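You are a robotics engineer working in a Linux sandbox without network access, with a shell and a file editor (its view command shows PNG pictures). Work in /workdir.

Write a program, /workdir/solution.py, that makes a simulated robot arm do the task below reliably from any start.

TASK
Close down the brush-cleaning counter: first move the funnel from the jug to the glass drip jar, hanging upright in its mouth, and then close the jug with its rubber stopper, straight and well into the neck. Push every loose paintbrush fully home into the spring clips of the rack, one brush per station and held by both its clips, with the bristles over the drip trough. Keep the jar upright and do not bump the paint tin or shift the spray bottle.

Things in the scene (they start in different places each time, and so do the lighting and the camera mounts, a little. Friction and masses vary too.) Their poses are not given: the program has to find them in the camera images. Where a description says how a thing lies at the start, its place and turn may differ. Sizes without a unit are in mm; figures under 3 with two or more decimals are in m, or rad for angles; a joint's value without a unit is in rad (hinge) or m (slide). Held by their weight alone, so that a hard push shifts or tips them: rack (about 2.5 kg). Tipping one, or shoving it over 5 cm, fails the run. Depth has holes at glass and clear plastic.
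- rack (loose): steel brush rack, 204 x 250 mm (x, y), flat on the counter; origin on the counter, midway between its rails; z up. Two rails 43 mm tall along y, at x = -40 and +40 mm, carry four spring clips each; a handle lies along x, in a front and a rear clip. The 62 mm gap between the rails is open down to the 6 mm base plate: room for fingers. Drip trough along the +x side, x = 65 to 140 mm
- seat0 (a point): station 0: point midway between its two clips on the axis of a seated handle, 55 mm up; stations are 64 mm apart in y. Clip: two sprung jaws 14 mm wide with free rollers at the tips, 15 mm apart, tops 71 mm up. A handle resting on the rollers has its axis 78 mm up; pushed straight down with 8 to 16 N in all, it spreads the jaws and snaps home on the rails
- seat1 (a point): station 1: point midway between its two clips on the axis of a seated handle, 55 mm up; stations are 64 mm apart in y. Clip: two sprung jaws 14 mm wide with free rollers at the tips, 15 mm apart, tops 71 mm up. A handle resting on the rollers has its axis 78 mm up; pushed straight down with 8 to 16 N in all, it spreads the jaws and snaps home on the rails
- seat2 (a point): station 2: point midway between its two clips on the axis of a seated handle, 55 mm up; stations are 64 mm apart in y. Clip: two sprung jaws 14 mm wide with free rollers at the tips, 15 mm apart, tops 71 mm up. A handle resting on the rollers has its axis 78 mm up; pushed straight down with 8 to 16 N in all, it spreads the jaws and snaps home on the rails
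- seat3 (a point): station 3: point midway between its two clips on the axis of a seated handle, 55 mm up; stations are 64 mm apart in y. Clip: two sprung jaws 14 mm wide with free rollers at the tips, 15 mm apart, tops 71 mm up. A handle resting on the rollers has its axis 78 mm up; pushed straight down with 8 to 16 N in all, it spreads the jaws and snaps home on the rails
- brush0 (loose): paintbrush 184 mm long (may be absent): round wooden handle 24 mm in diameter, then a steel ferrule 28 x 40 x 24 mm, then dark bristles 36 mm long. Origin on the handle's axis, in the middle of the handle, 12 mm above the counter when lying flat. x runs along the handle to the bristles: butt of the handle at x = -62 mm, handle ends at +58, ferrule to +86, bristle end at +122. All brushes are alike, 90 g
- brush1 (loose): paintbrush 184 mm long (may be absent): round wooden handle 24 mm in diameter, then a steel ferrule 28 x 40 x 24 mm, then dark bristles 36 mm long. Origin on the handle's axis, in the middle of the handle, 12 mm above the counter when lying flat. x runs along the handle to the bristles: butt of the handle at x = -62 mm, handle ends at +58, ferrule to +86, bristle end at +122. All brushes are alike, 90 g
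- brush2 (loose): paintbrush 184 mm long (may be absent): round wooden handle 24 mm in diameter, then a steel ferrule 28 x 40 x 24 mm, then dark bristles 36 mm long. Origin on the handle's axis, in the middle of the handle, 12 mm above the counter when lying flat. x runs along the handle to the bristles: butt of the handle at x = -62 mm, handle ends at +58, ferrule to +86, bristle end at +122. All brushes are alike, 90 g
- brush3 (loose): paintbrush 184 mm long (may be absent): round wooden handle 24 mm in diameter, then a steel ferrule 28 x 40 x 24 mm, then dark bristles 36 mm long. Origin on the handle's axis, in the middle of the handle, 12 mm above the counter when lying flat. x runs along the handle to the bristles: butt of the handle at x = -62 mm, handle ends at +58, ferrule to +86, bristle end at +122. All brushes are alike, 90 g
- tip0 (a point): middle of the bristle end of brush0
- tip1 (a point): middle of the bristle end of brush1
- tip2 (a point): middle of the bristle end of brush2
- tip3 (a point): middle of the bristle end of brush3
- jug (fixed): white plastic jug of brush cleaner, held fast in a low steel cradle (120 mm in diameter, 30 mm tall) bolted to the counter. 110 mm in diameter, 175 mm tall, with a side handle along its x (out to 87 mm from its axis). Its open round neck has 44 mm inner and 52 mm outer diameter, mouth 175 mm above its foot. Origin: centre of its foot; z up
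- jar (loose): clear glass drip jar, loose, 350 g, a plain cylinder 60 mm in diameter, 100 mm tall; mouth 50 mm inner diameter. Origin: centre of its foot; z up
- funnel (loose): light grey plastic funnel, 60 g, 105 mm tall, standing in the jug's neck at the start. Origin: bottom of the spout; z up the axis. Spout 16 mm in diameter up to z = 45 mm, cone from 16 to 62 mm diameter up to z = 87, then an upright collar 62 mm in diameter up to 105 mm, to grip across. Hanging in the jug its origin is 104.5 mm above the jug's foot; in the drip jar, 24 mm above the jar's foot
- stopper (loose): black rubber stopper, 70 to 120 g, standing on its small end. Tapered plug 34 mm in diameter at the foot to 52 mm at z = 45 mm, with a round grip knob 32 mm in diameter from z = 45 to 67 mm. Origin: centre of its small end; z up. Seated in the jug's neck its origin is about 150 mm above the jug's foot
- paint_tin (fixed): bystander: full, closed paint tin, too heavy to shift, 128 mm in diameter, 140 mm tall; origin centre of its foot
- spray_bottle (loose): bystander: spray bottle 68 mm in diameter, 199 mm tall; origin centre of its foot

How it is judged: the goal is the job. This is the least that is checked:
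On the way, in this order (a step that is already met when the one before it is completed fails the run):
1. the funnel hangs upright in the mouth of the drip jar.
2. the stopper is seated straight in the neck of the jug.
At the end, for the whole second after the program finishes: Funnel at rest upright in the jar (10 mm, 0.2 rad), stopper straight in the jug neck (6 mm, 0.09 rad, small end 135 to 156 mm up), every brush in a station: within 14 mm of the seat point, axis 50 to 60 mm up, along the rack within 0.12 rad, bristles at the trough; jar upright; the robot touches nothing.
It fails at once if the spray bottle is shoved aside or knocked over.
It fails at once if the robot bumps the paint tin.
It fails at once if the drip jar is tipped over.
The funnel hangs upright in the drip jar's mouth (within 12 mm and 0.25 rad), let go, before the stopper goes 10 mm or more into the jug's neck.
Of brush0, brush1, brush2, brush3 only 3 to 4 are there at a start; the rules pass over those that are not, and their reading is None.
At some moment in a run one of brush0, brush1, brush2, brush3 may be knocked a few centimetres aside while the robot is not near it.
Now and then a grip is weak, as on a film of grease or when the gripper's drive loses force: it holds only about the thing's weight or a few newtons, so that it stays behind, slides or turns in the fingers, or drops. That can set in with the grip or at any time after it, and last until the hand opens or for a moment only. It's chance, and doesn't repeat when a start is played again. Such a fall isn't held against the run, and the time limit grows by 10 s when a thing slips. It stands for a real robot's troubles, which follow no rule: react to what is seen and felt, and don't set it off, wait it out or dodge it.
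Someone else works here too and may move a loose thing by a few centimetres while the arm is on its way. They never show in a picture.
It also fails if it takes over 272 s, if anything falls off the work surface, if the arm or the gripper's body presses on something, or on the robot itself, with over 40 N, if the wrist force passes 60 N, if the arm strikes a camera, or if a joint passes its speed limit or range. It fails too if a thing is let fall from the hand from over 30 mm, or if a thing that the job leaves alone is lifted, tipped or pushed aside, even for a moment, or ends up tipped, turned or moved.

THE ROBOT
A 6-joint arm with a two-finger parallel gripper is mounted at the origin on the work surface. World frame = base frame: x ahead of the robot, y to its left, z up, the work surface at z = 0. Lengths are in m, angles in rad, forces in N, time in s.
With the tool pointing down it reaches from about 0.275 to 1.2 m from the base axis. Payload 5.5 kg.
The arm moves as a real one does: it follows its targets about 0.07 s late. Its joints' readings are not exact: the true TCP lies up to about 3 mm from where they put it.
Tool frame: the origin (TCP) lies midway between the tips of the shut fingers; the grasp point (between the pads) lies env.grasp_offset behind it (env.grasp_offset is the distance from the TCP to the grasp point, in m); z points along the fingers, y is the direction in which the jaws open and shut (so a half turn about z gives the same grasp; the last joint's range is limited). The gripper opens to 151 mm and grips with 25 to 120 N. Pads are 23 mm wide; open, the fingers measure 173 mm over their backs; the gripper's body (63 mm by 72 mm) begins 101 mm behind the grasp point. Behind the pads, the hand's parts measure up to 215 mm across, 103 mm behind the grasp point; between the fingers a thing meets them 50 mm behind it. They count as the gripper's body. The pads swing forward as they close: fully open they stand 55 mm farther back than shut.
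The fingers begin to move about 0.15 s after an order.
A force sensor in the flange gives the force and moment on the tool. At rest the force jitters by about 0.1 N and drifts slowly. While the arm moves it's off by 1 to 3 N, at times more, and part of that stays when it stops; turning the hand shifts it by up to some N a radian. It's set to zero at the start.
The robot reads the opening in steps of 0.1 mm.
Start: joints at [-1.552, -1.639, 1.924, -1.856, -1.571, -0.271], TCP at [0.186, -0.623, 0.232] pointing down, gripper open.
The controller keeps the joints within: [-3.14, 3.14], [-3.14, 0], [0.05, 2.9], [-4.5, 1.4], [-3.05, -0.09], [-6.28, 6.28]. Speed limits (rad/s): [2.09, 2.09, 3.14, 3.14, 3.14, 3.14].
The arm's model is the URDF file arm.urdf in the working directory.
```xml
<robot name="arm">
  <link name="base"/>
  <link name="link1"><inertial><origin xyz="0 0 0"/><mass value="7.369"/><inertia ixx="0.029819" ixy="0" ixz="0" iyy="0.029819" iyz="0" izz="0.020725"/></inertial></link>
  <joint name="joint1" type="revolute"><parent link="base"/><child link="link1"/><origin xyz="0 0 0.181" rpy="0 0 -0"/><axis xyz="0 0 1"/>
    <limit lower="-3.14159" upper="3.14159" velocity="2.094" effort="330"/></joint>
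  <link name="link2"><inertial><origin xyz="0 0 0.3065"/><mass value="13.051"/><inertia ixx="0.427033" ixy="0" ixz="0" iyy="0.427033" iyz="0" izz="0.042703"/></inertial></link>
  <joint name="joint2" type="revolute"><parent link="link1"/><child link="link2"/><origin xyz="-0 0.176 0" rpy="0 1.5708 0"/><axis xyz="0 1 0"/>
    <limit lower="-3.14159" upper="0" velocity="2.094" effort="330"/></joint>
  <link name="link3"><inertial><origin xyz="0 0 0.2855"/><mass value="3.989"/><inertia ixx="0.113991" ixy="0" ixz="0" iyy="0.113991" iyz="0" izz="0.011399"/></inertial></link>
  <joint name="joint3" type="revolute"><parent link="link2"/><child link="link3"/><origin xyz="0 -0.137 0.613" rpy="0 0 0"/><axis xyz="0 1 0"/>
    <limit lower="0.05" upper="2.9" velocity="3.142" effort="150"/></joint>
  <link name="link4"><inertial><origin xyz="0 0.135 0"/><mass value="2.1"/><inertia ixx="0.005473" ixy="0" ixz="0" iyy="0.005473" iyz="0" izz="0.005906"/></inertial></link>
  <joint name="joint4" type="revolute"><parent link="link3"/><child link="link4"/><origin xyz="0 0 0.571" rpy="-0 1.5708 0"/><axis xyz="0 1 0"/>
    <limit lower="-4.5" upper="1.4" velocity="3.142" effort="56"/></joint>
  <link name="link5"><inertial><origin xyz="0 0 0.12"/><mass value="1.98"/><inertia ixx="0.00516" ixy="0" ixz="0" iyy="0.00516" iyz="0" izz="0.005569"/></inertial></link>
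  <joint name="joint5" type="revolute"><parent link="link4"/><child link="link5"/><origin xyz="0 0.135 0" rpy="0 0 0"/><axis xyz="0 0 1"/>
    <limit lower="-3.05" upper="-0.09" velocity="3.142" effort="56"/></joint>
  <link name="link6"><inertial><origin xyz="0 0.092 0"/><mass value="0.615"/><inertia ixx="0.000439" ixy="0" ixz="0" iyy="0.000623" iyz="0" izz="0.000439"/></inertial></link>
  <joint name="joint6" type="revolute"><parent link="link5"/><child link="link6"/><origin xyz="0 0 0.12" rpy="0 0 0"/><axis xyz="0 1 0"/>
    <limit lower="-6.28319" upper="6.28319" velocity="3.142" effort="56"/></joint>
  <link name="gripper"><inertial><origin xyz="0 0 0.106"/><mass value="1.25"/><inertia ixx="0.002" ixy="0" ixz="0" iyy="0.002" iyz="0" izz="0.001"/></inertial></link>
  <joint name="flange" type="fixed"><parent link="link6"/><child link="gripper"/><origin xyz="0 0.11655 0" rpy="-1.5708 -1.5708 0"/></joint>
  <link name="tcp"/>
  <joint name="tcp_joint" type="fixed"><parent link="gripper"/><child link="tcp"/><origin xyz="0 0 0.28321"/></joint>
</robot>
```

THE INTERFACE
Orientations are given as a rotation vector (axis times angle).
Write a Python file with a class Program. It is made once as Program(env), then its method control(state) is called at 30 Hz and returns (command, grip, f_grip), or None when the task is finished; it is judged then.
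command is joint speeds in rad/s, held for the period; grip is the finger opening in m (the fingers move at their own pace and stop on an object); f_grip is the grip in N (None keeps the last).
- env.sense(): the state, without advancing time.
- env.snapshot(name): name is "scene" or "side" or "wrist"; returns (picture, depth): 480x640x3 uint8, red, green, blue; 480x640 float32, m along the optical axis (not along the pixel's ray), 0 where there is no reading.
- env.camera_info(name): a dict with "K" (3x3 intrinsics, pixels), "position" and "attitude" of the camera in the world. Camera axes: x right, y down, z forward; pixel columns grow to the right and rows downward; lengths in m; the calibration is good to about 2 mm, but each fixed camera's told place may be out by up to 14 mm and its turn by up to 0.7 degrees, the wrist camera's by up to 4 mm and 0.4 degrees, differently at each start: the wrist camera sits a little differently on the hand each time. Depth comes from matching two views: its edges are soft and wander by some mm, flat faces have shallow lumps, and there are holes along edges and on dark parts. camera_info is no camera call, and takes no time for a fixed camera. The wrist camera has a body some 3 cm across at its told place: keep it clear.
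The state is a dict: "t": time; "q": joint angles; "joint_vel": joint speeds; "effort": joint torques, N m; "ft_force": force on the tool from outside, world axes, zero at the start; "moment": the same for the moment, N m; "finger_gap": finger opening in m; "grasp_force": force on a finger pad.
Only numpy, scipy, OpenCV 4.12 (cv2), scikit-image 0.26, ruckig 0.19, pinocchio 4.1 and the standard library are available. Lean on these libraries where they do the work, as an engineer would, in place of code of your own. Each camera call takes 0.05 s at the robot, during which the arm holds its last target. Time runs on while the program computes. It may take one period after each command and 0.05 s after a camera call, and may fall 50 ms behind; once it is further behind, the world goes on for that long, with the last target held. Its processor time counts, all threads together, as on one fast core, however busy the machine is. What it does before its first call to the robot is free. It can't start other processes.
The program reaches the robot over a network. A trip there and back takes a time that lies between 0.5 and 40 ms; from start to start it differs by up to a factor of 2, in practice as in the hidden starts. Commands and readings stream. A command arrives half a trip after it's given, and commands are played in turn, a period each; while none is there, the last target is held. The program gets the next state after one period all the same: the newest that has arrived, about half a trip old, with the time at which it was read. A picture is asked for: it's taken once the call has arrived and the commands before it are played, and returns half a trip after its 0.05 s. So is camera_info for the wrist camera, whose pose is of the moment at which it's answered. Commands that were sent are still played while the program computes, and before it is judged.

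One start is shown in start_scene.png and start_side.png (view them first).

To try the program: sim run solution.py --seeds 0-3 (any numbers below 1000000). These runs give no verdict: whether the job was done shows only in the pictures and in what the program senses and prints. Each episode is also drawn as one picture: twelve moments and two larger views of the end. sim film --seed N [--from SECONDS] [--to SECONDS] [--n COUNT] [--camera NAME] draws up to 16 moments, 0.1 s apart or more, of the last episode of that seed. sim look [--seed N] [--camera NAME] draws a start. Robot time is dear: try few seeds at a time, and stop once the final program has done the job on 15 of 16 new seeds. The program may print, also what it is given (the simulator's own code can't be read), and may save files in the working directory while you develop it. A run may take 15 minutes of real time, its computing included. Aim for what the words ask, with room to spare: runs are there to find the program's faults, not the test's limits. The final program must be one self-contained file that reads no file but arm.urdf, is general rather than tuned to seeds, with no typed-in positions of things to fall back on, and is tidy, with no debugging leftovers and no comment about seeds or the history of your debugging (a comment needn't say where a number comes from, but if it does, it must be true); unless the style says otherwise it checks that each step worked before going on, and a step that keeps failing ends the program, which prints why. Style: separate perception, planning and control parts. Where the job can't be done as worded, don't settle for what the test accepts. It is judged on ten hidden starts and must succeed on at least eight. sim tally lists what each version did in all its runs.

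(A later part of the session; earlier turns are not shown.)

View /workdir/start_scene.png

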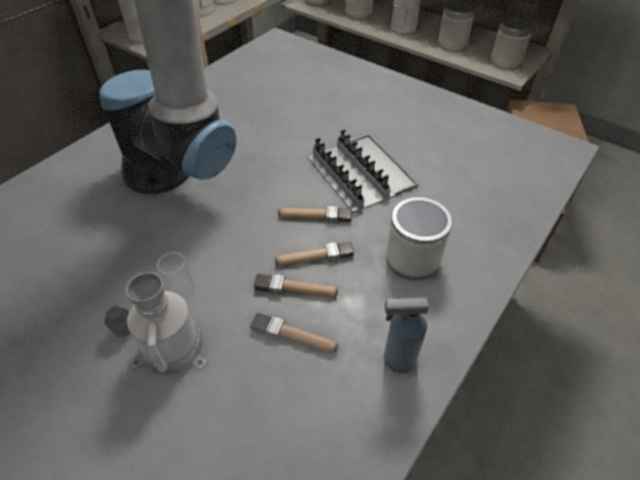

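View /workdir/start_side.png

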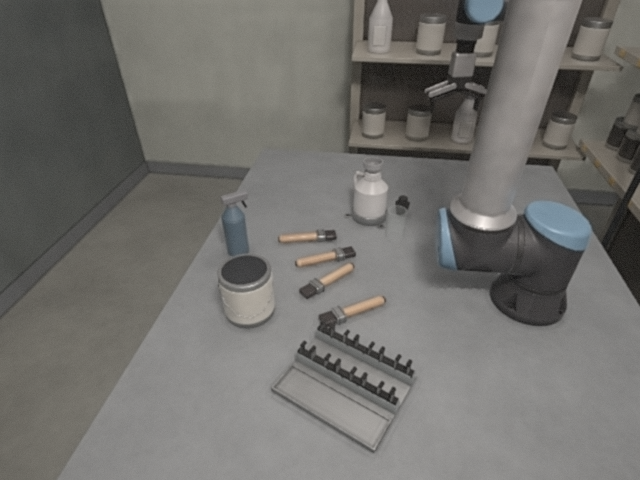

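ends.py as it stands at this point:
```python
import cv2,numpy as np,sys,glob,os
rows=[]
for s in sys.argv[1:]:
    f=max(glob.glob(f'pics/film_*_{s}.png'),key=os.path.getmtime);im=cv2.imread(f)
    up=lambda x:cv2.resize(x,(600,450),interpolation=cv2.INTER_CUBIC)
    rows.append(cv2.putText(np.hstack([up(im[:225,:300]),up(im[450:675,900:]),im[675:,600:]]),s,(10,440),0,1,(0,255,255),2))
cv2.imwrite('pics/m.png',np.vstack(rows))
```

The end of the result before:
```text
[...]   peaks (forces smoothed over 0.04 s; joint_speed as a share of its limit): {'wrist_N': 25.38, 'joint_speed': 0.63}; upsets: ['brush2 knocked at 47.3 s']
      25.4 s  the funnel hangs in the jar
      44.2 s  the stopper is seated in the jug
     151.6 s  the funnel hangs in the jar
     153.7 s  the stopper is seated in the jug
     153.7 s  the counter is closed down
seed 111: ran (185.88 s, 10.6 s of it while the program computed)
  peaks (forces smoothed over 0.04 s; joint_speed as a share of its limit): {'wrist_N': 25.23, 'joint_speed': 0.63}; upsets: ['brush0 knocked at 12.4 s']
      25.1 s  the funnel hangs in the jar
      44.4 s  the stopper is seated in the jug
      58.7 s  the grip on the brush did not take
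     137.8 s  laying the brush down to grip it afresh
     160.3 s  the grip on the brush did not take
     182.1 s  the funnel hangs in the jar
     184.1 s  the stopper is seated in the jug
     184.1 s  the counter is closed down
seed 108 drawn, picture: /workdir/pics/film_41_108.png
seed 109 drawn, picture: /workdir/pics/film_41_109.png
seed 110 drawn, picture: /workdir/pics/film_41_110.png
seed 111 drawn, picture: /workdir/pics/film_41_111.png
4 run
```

```bash
cd /workdir; md5sum solution.py; sim tally | tail -25; python ends.py 104 105 106 107; cp pics/m.png pics/mA.png; python ends.py 108 109 110 111
```

View /workdir/pics/mA.png

View /workdir/pics/m.png

```text
295d20f32ddee05617a533cf975945ef  solution.py
versions 1-1: 2 runs
version 2, probe2.py: 3 runs, on seeds 1-3; peak wrist force 3 N, highest fall 0 mm, largest shift of a thing to be left alone 0 mm
version 3, probe3.py: 1 runs, on seeds 1; peak wrist force 14 N, highest fall 0 mm, largest shift of a thing to be left alone 0 mm
version 4, dev.py: 1 runs, on seeds 1; peak wrist force 28 N, highest fall 1 mm, largest shift of a thing to be left alone 0 mm
version 5, d2.py: 1 runs, on seeds 1; peak wrist force 28 N, highest fall 0 mm, largest shift of a thing to be left alone 0 mm
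version 6, dev.py: 2 runs, on seeds 1-2; peak wrist force 24 N, highest fall 1 mm, largest shift of a thing to be left alone 0 mm
version 7, dev.py: 2 runs, on seeds 2-3; peak wrist force 24 N, highest fall 0 mm, largest shift of a thing to be left alone 0 mm
version 8, dev.py: 4 runs, on seeds 10-13; peak wrist force 26 N, highest fall 21 mm, largest shift of a thing to be left alone 0 mm
version 9, d2.py: 3 runs, on seeds 20-22; peak wrist force 15 N, highest fall 835 mm, largest shift of a thing to be left alone 0 mm
version 10, d2.py: 4 runs, on seeds 20-23; peak wrist force 20 N, highest fall 534 mm, largest shift of a thing to be left alone 0 mm
version 11, d2.py: 3 runs, on seeds 24-26; peak wrist force 28 N, highest fall 2 mm, largest shift of a thing to be left alone 0 mm
version 12, d2.py: 3 runs, on seeds 24-26; peak wrist force 25 N, highest fall 76 mm, largest shift of a thing to be left alone 0 mm
version 13, solution.py as it stands: 12 runs, on seeds 100-111; peak wrist force 26 N, highest fall 69 mm, largest shift of a thing to be left alone 0 mm
```

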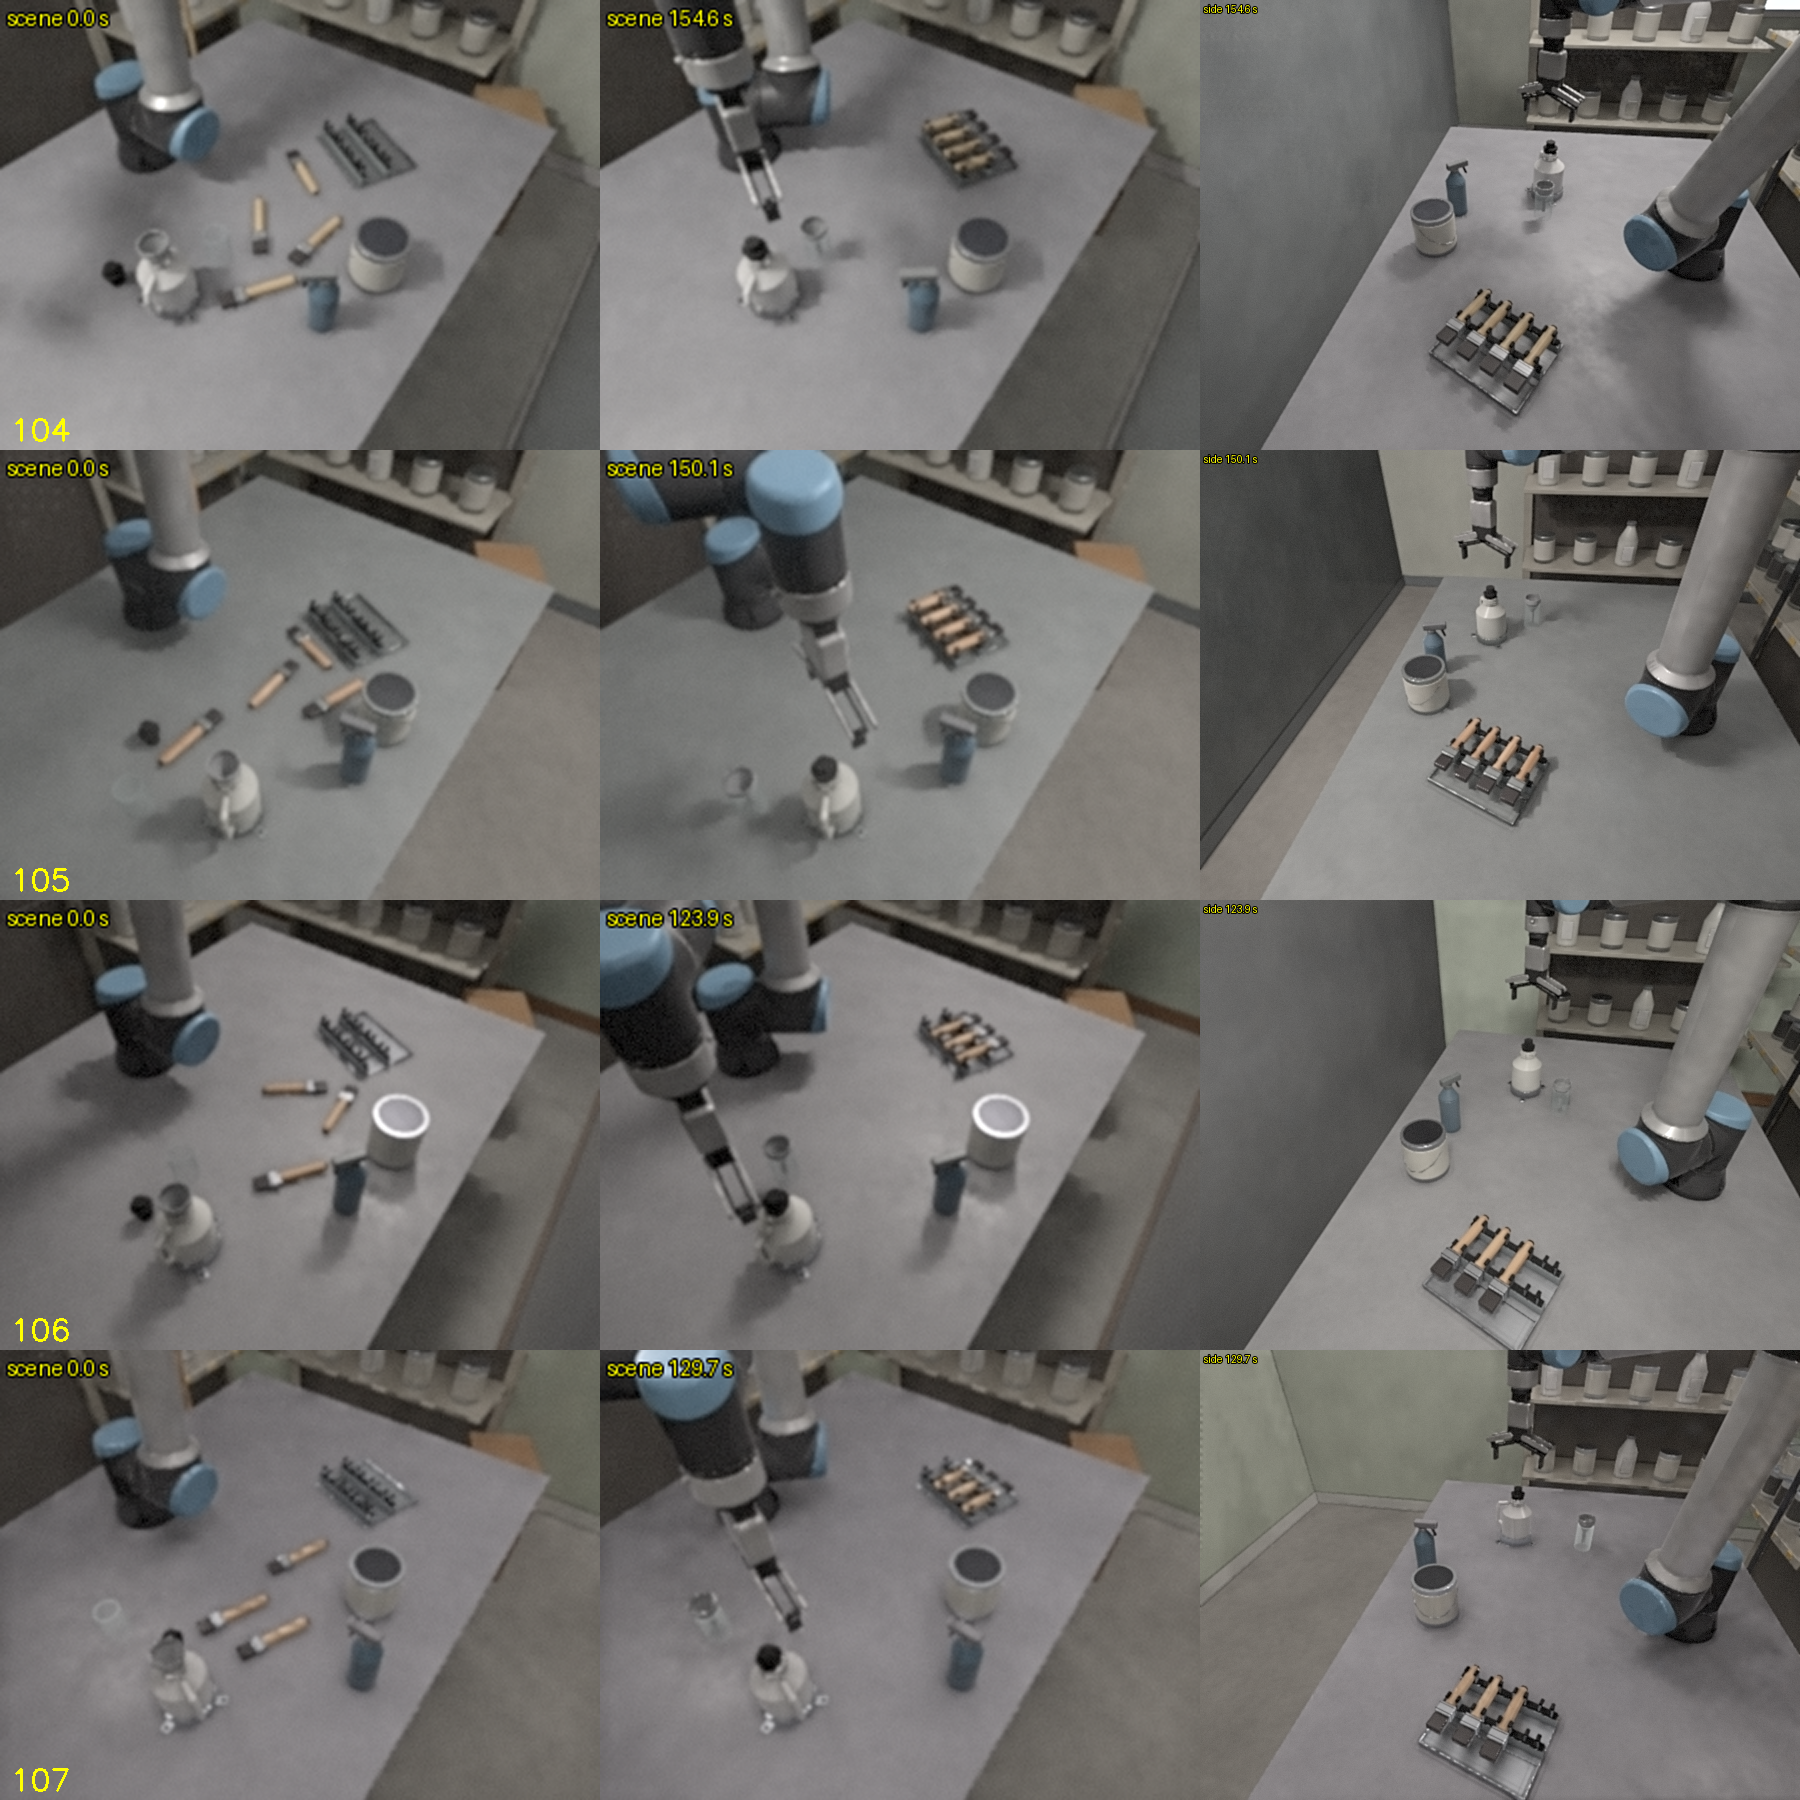

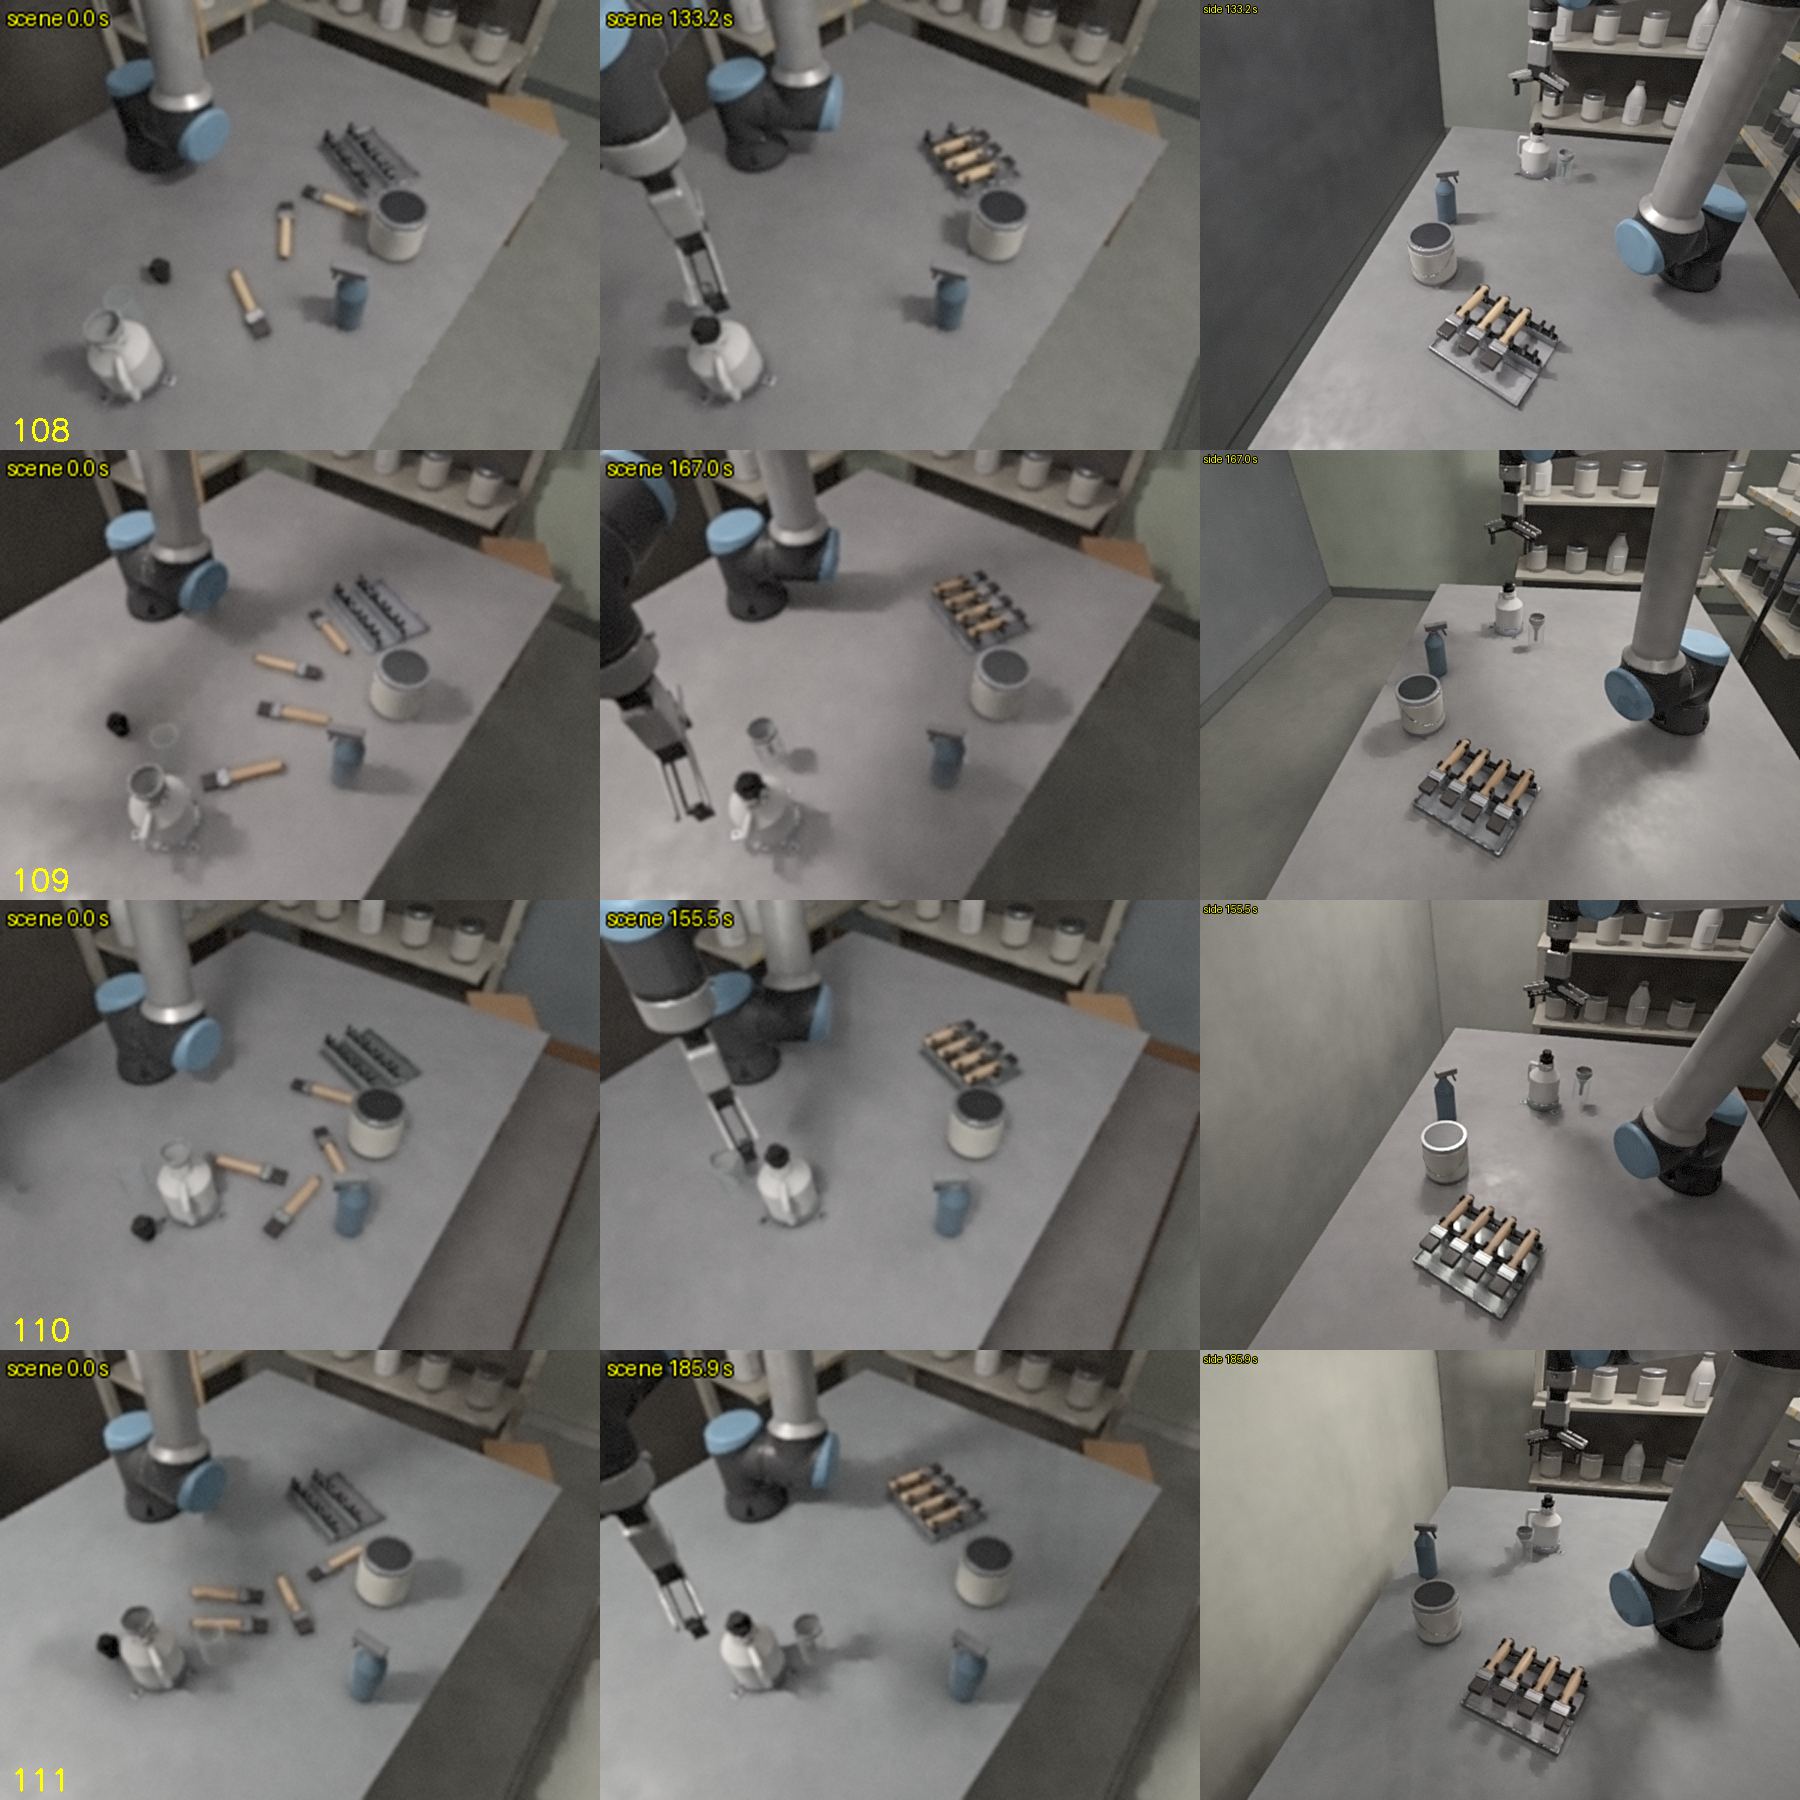

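```bash
cd /workdir; a=$(sim film --seed 109 --from 60.2 --to 63.2 --n 16 --camera wrist | awk '{print $2}'); b=$(sim film --seed 111 --from 137 --to 148 --n 16 --camera scene | awk '{print $2}'); cp $a pics/fA.png; cp $b pics/fB.png; time sim run solution.py --seeds 112-115; sim tally | tail -1; python ends.py 112 113 114 115
```

View /workdir/pics/fA.png

View /workdir/pics/fB.png

View /workdir/pics/m.png

```text
seed 112: ran (33.64 s, 5.33 s of it while the program computed)
  peaks (forces smoothed over 0.04 s; joint_speed as a share of its limit): {'wrist_N': 3.72, 'joint_speed': 0.63}
  printed:
      31.6 s  giving up: the funnel is nowhere to be seen
seed 113: ran (149.33 s, 9.18 s of it while the program computed)
  peaks (forces smoothed over 0.04 s; joint_speed as a share of its limit): {'wrist_N': 24.99, 'joint_speed': 0.63}
  printed:
      25.6 s  the funnel hangs in the jar
      45.0 s  the stopper is seated in the jug
      47.4 s  brushes seated in stations []
      72.2 s  brushes seated in stations [0]
      94.4 s  brushes seated in stations [0, 1]
     119.0 s  brushes seated in stations [0, 1, 2]
     142.8 s  brushes seated in stations [0, 1, 2, 3]
     145.3 s  the funnel hangs in the jar
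     147.5 s  the stopper is seated in the jug
     147.5 s  the counter is closed down
seed 114: ran (179.98 s, 16.68 s of it while the program computed)
  peaks (forces smoothed over 0.04 s; joint_speed as a share of its limit): {'wrist_N': 24.66, 'joint_speed': 0.63}; upsets: ['brush0 knocked at 8.6 s']
  printed:
      48.6 s  the funnel hangs in the jar
      70.3 s  the stopper is seated in the jug
      72.1 s  brushes seated in stations []
      97.8 s  brushes seated in stations [0]
     110.6 s  the grip on the brush did not take
     131.8 s  brushes seated in stations [0, 1]
     155.0 s  brushes seated in stations [0, 1, 2]
     157.6 s  the funnel hangs in the jar
     178.1 s  the stopper is seated in the jug
     178.1 s  the counter is closed down
seed 115: ran (131.56 s, 7.7 s of it while the program computed)
  peaks (forces smoothed over 0.04 s; joint_speed as a share of its limit): {'wrist_N': 24.95, 'joint_speed': 0.63}; upsets: ['brush0 knocked at 33.0 s']
  printed:
      26.3 s  the funnel hangs in the jar
      45.2 s  the stopper is seated in the jug
      48.0 s  brushes seated in stations []
      59.6 s  the grip on the brush did not take
      78.9 s  brushes seated in stations [0]
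     101.3 s  brushes seated in stations [0, 1]
     125.3 s  brushes seated in stations [0, 1, 2]
     127.9 s  the funnel hangs in the jar
     129.8 s  the stopper is seated in the jug
     129.8 s  the counter is closed down
seed 112 drawn, picture: /workdir/pics/film_45_112.png
seed 113 drawn, picture: /workdir/pics/film_45_113.png
seed 114 drawn, picture: /workdir/pics/film_45_114.png
seed 115 drawn, picture: /workdir/pics/film_45_115.png
4 run
version 13, solution.py as it stands: 16 runs, on seeds 100-115; peak wrist force 26 N, highest fall 69 mm, largest shift of a thing to be left alone 0 mm

real	10m9.888s
user	0m0.033s
sys	0m0.008s
```

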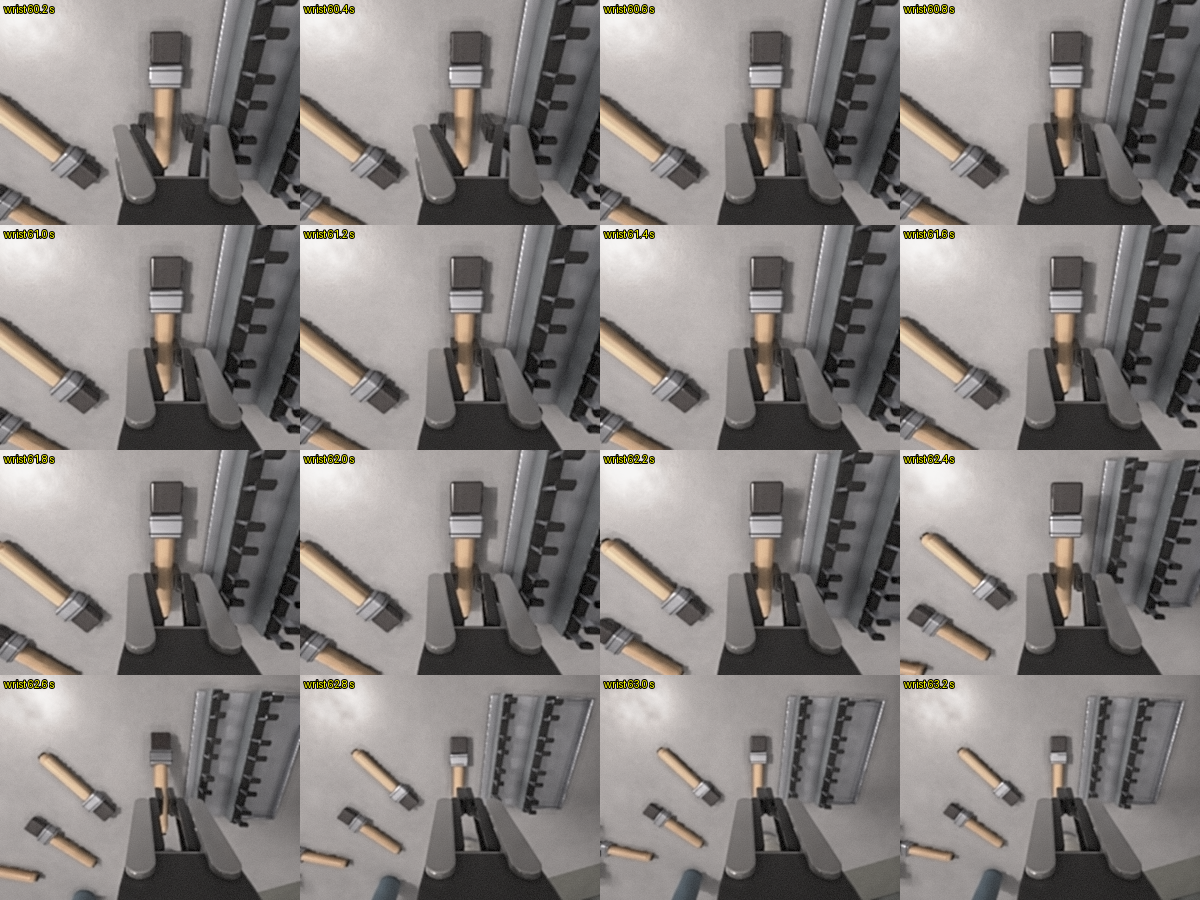

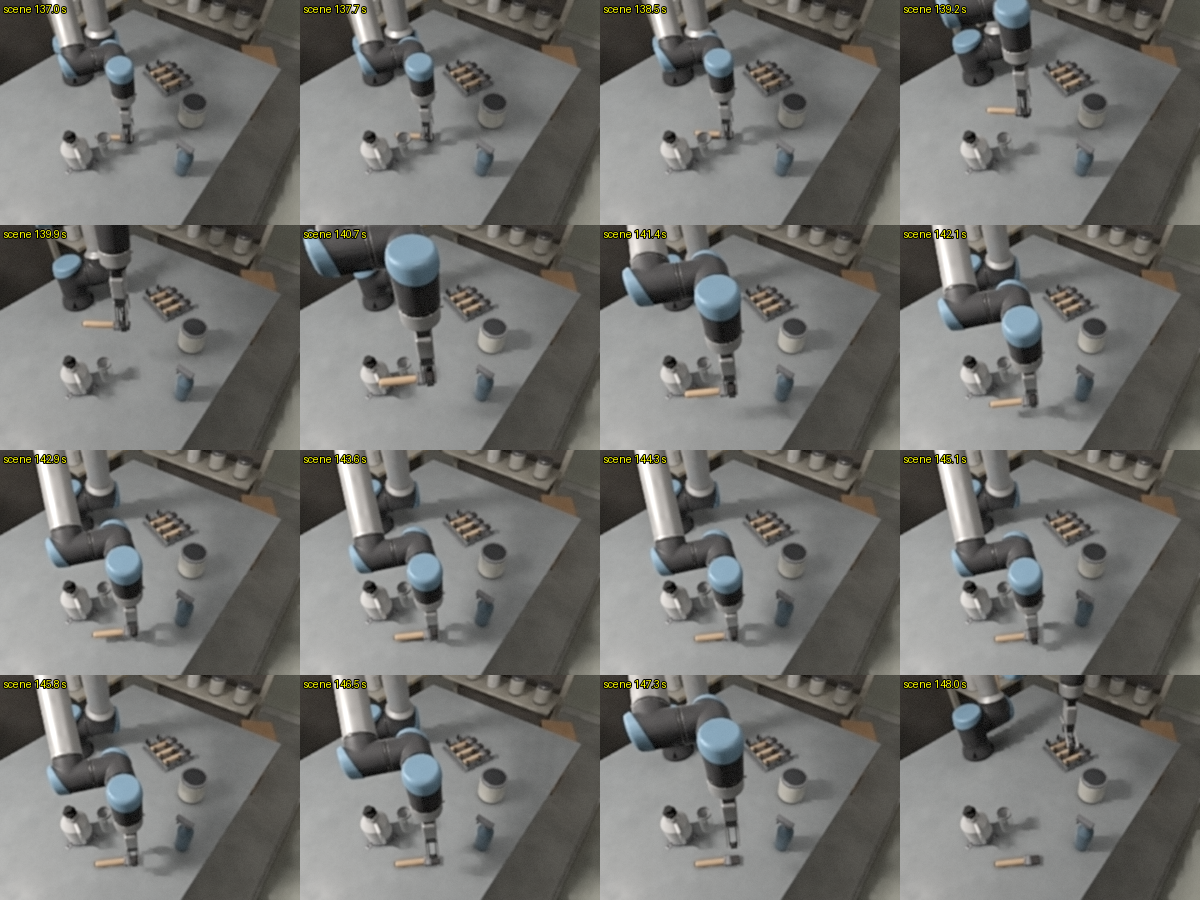

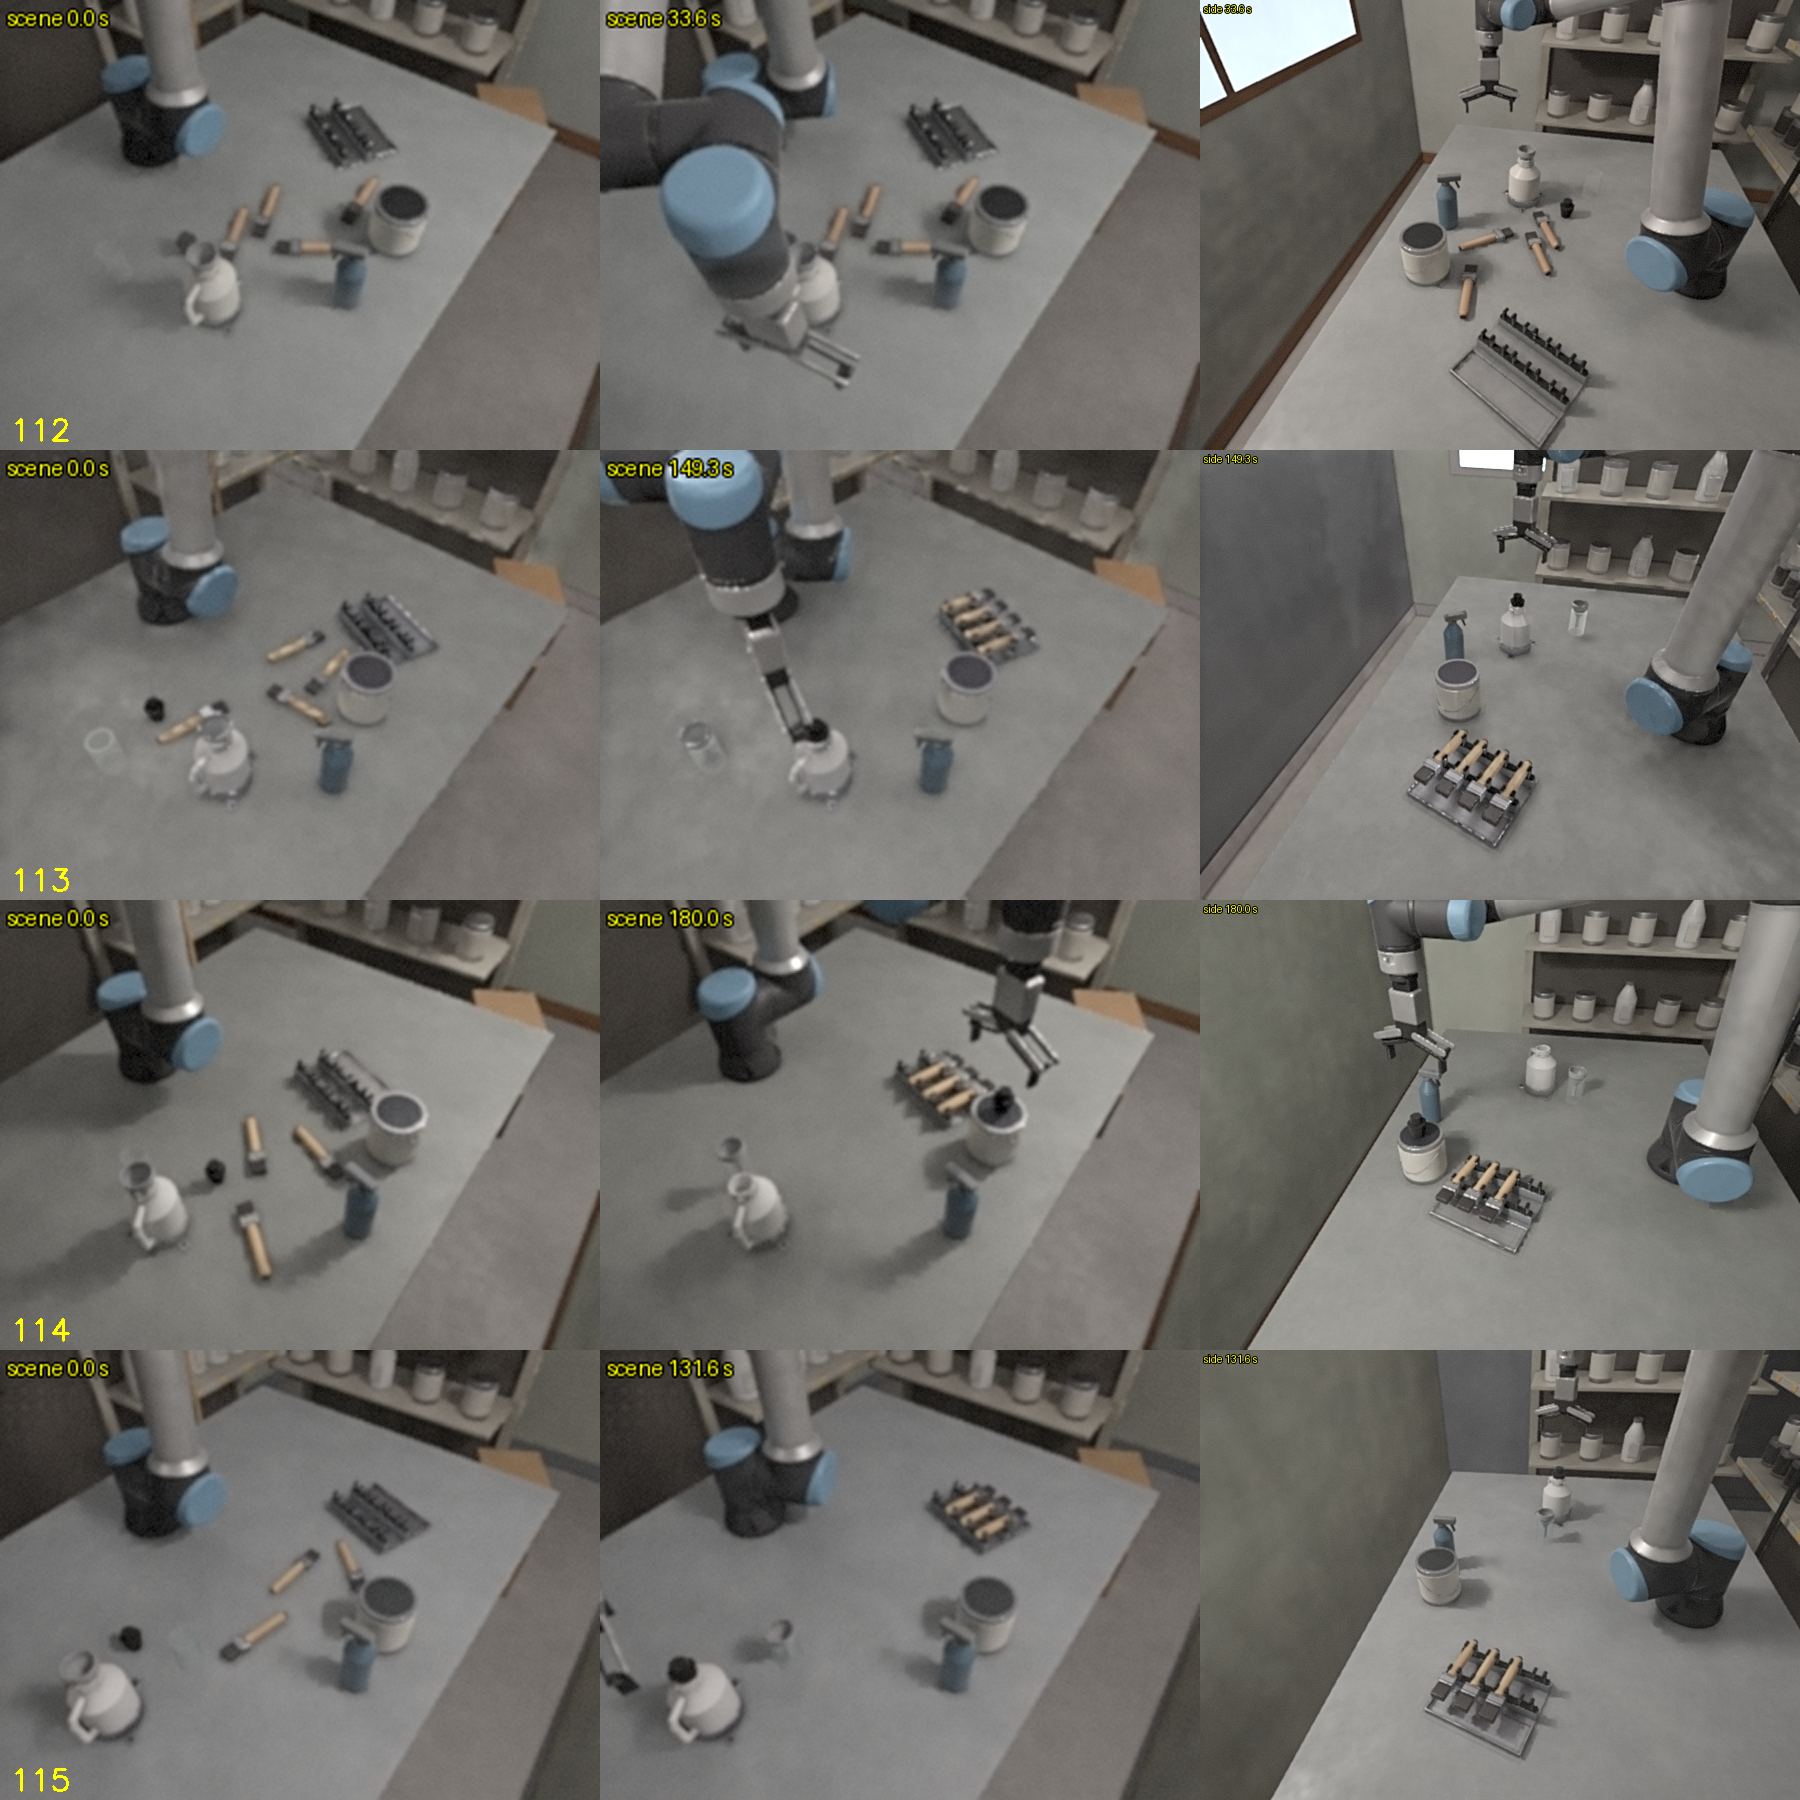

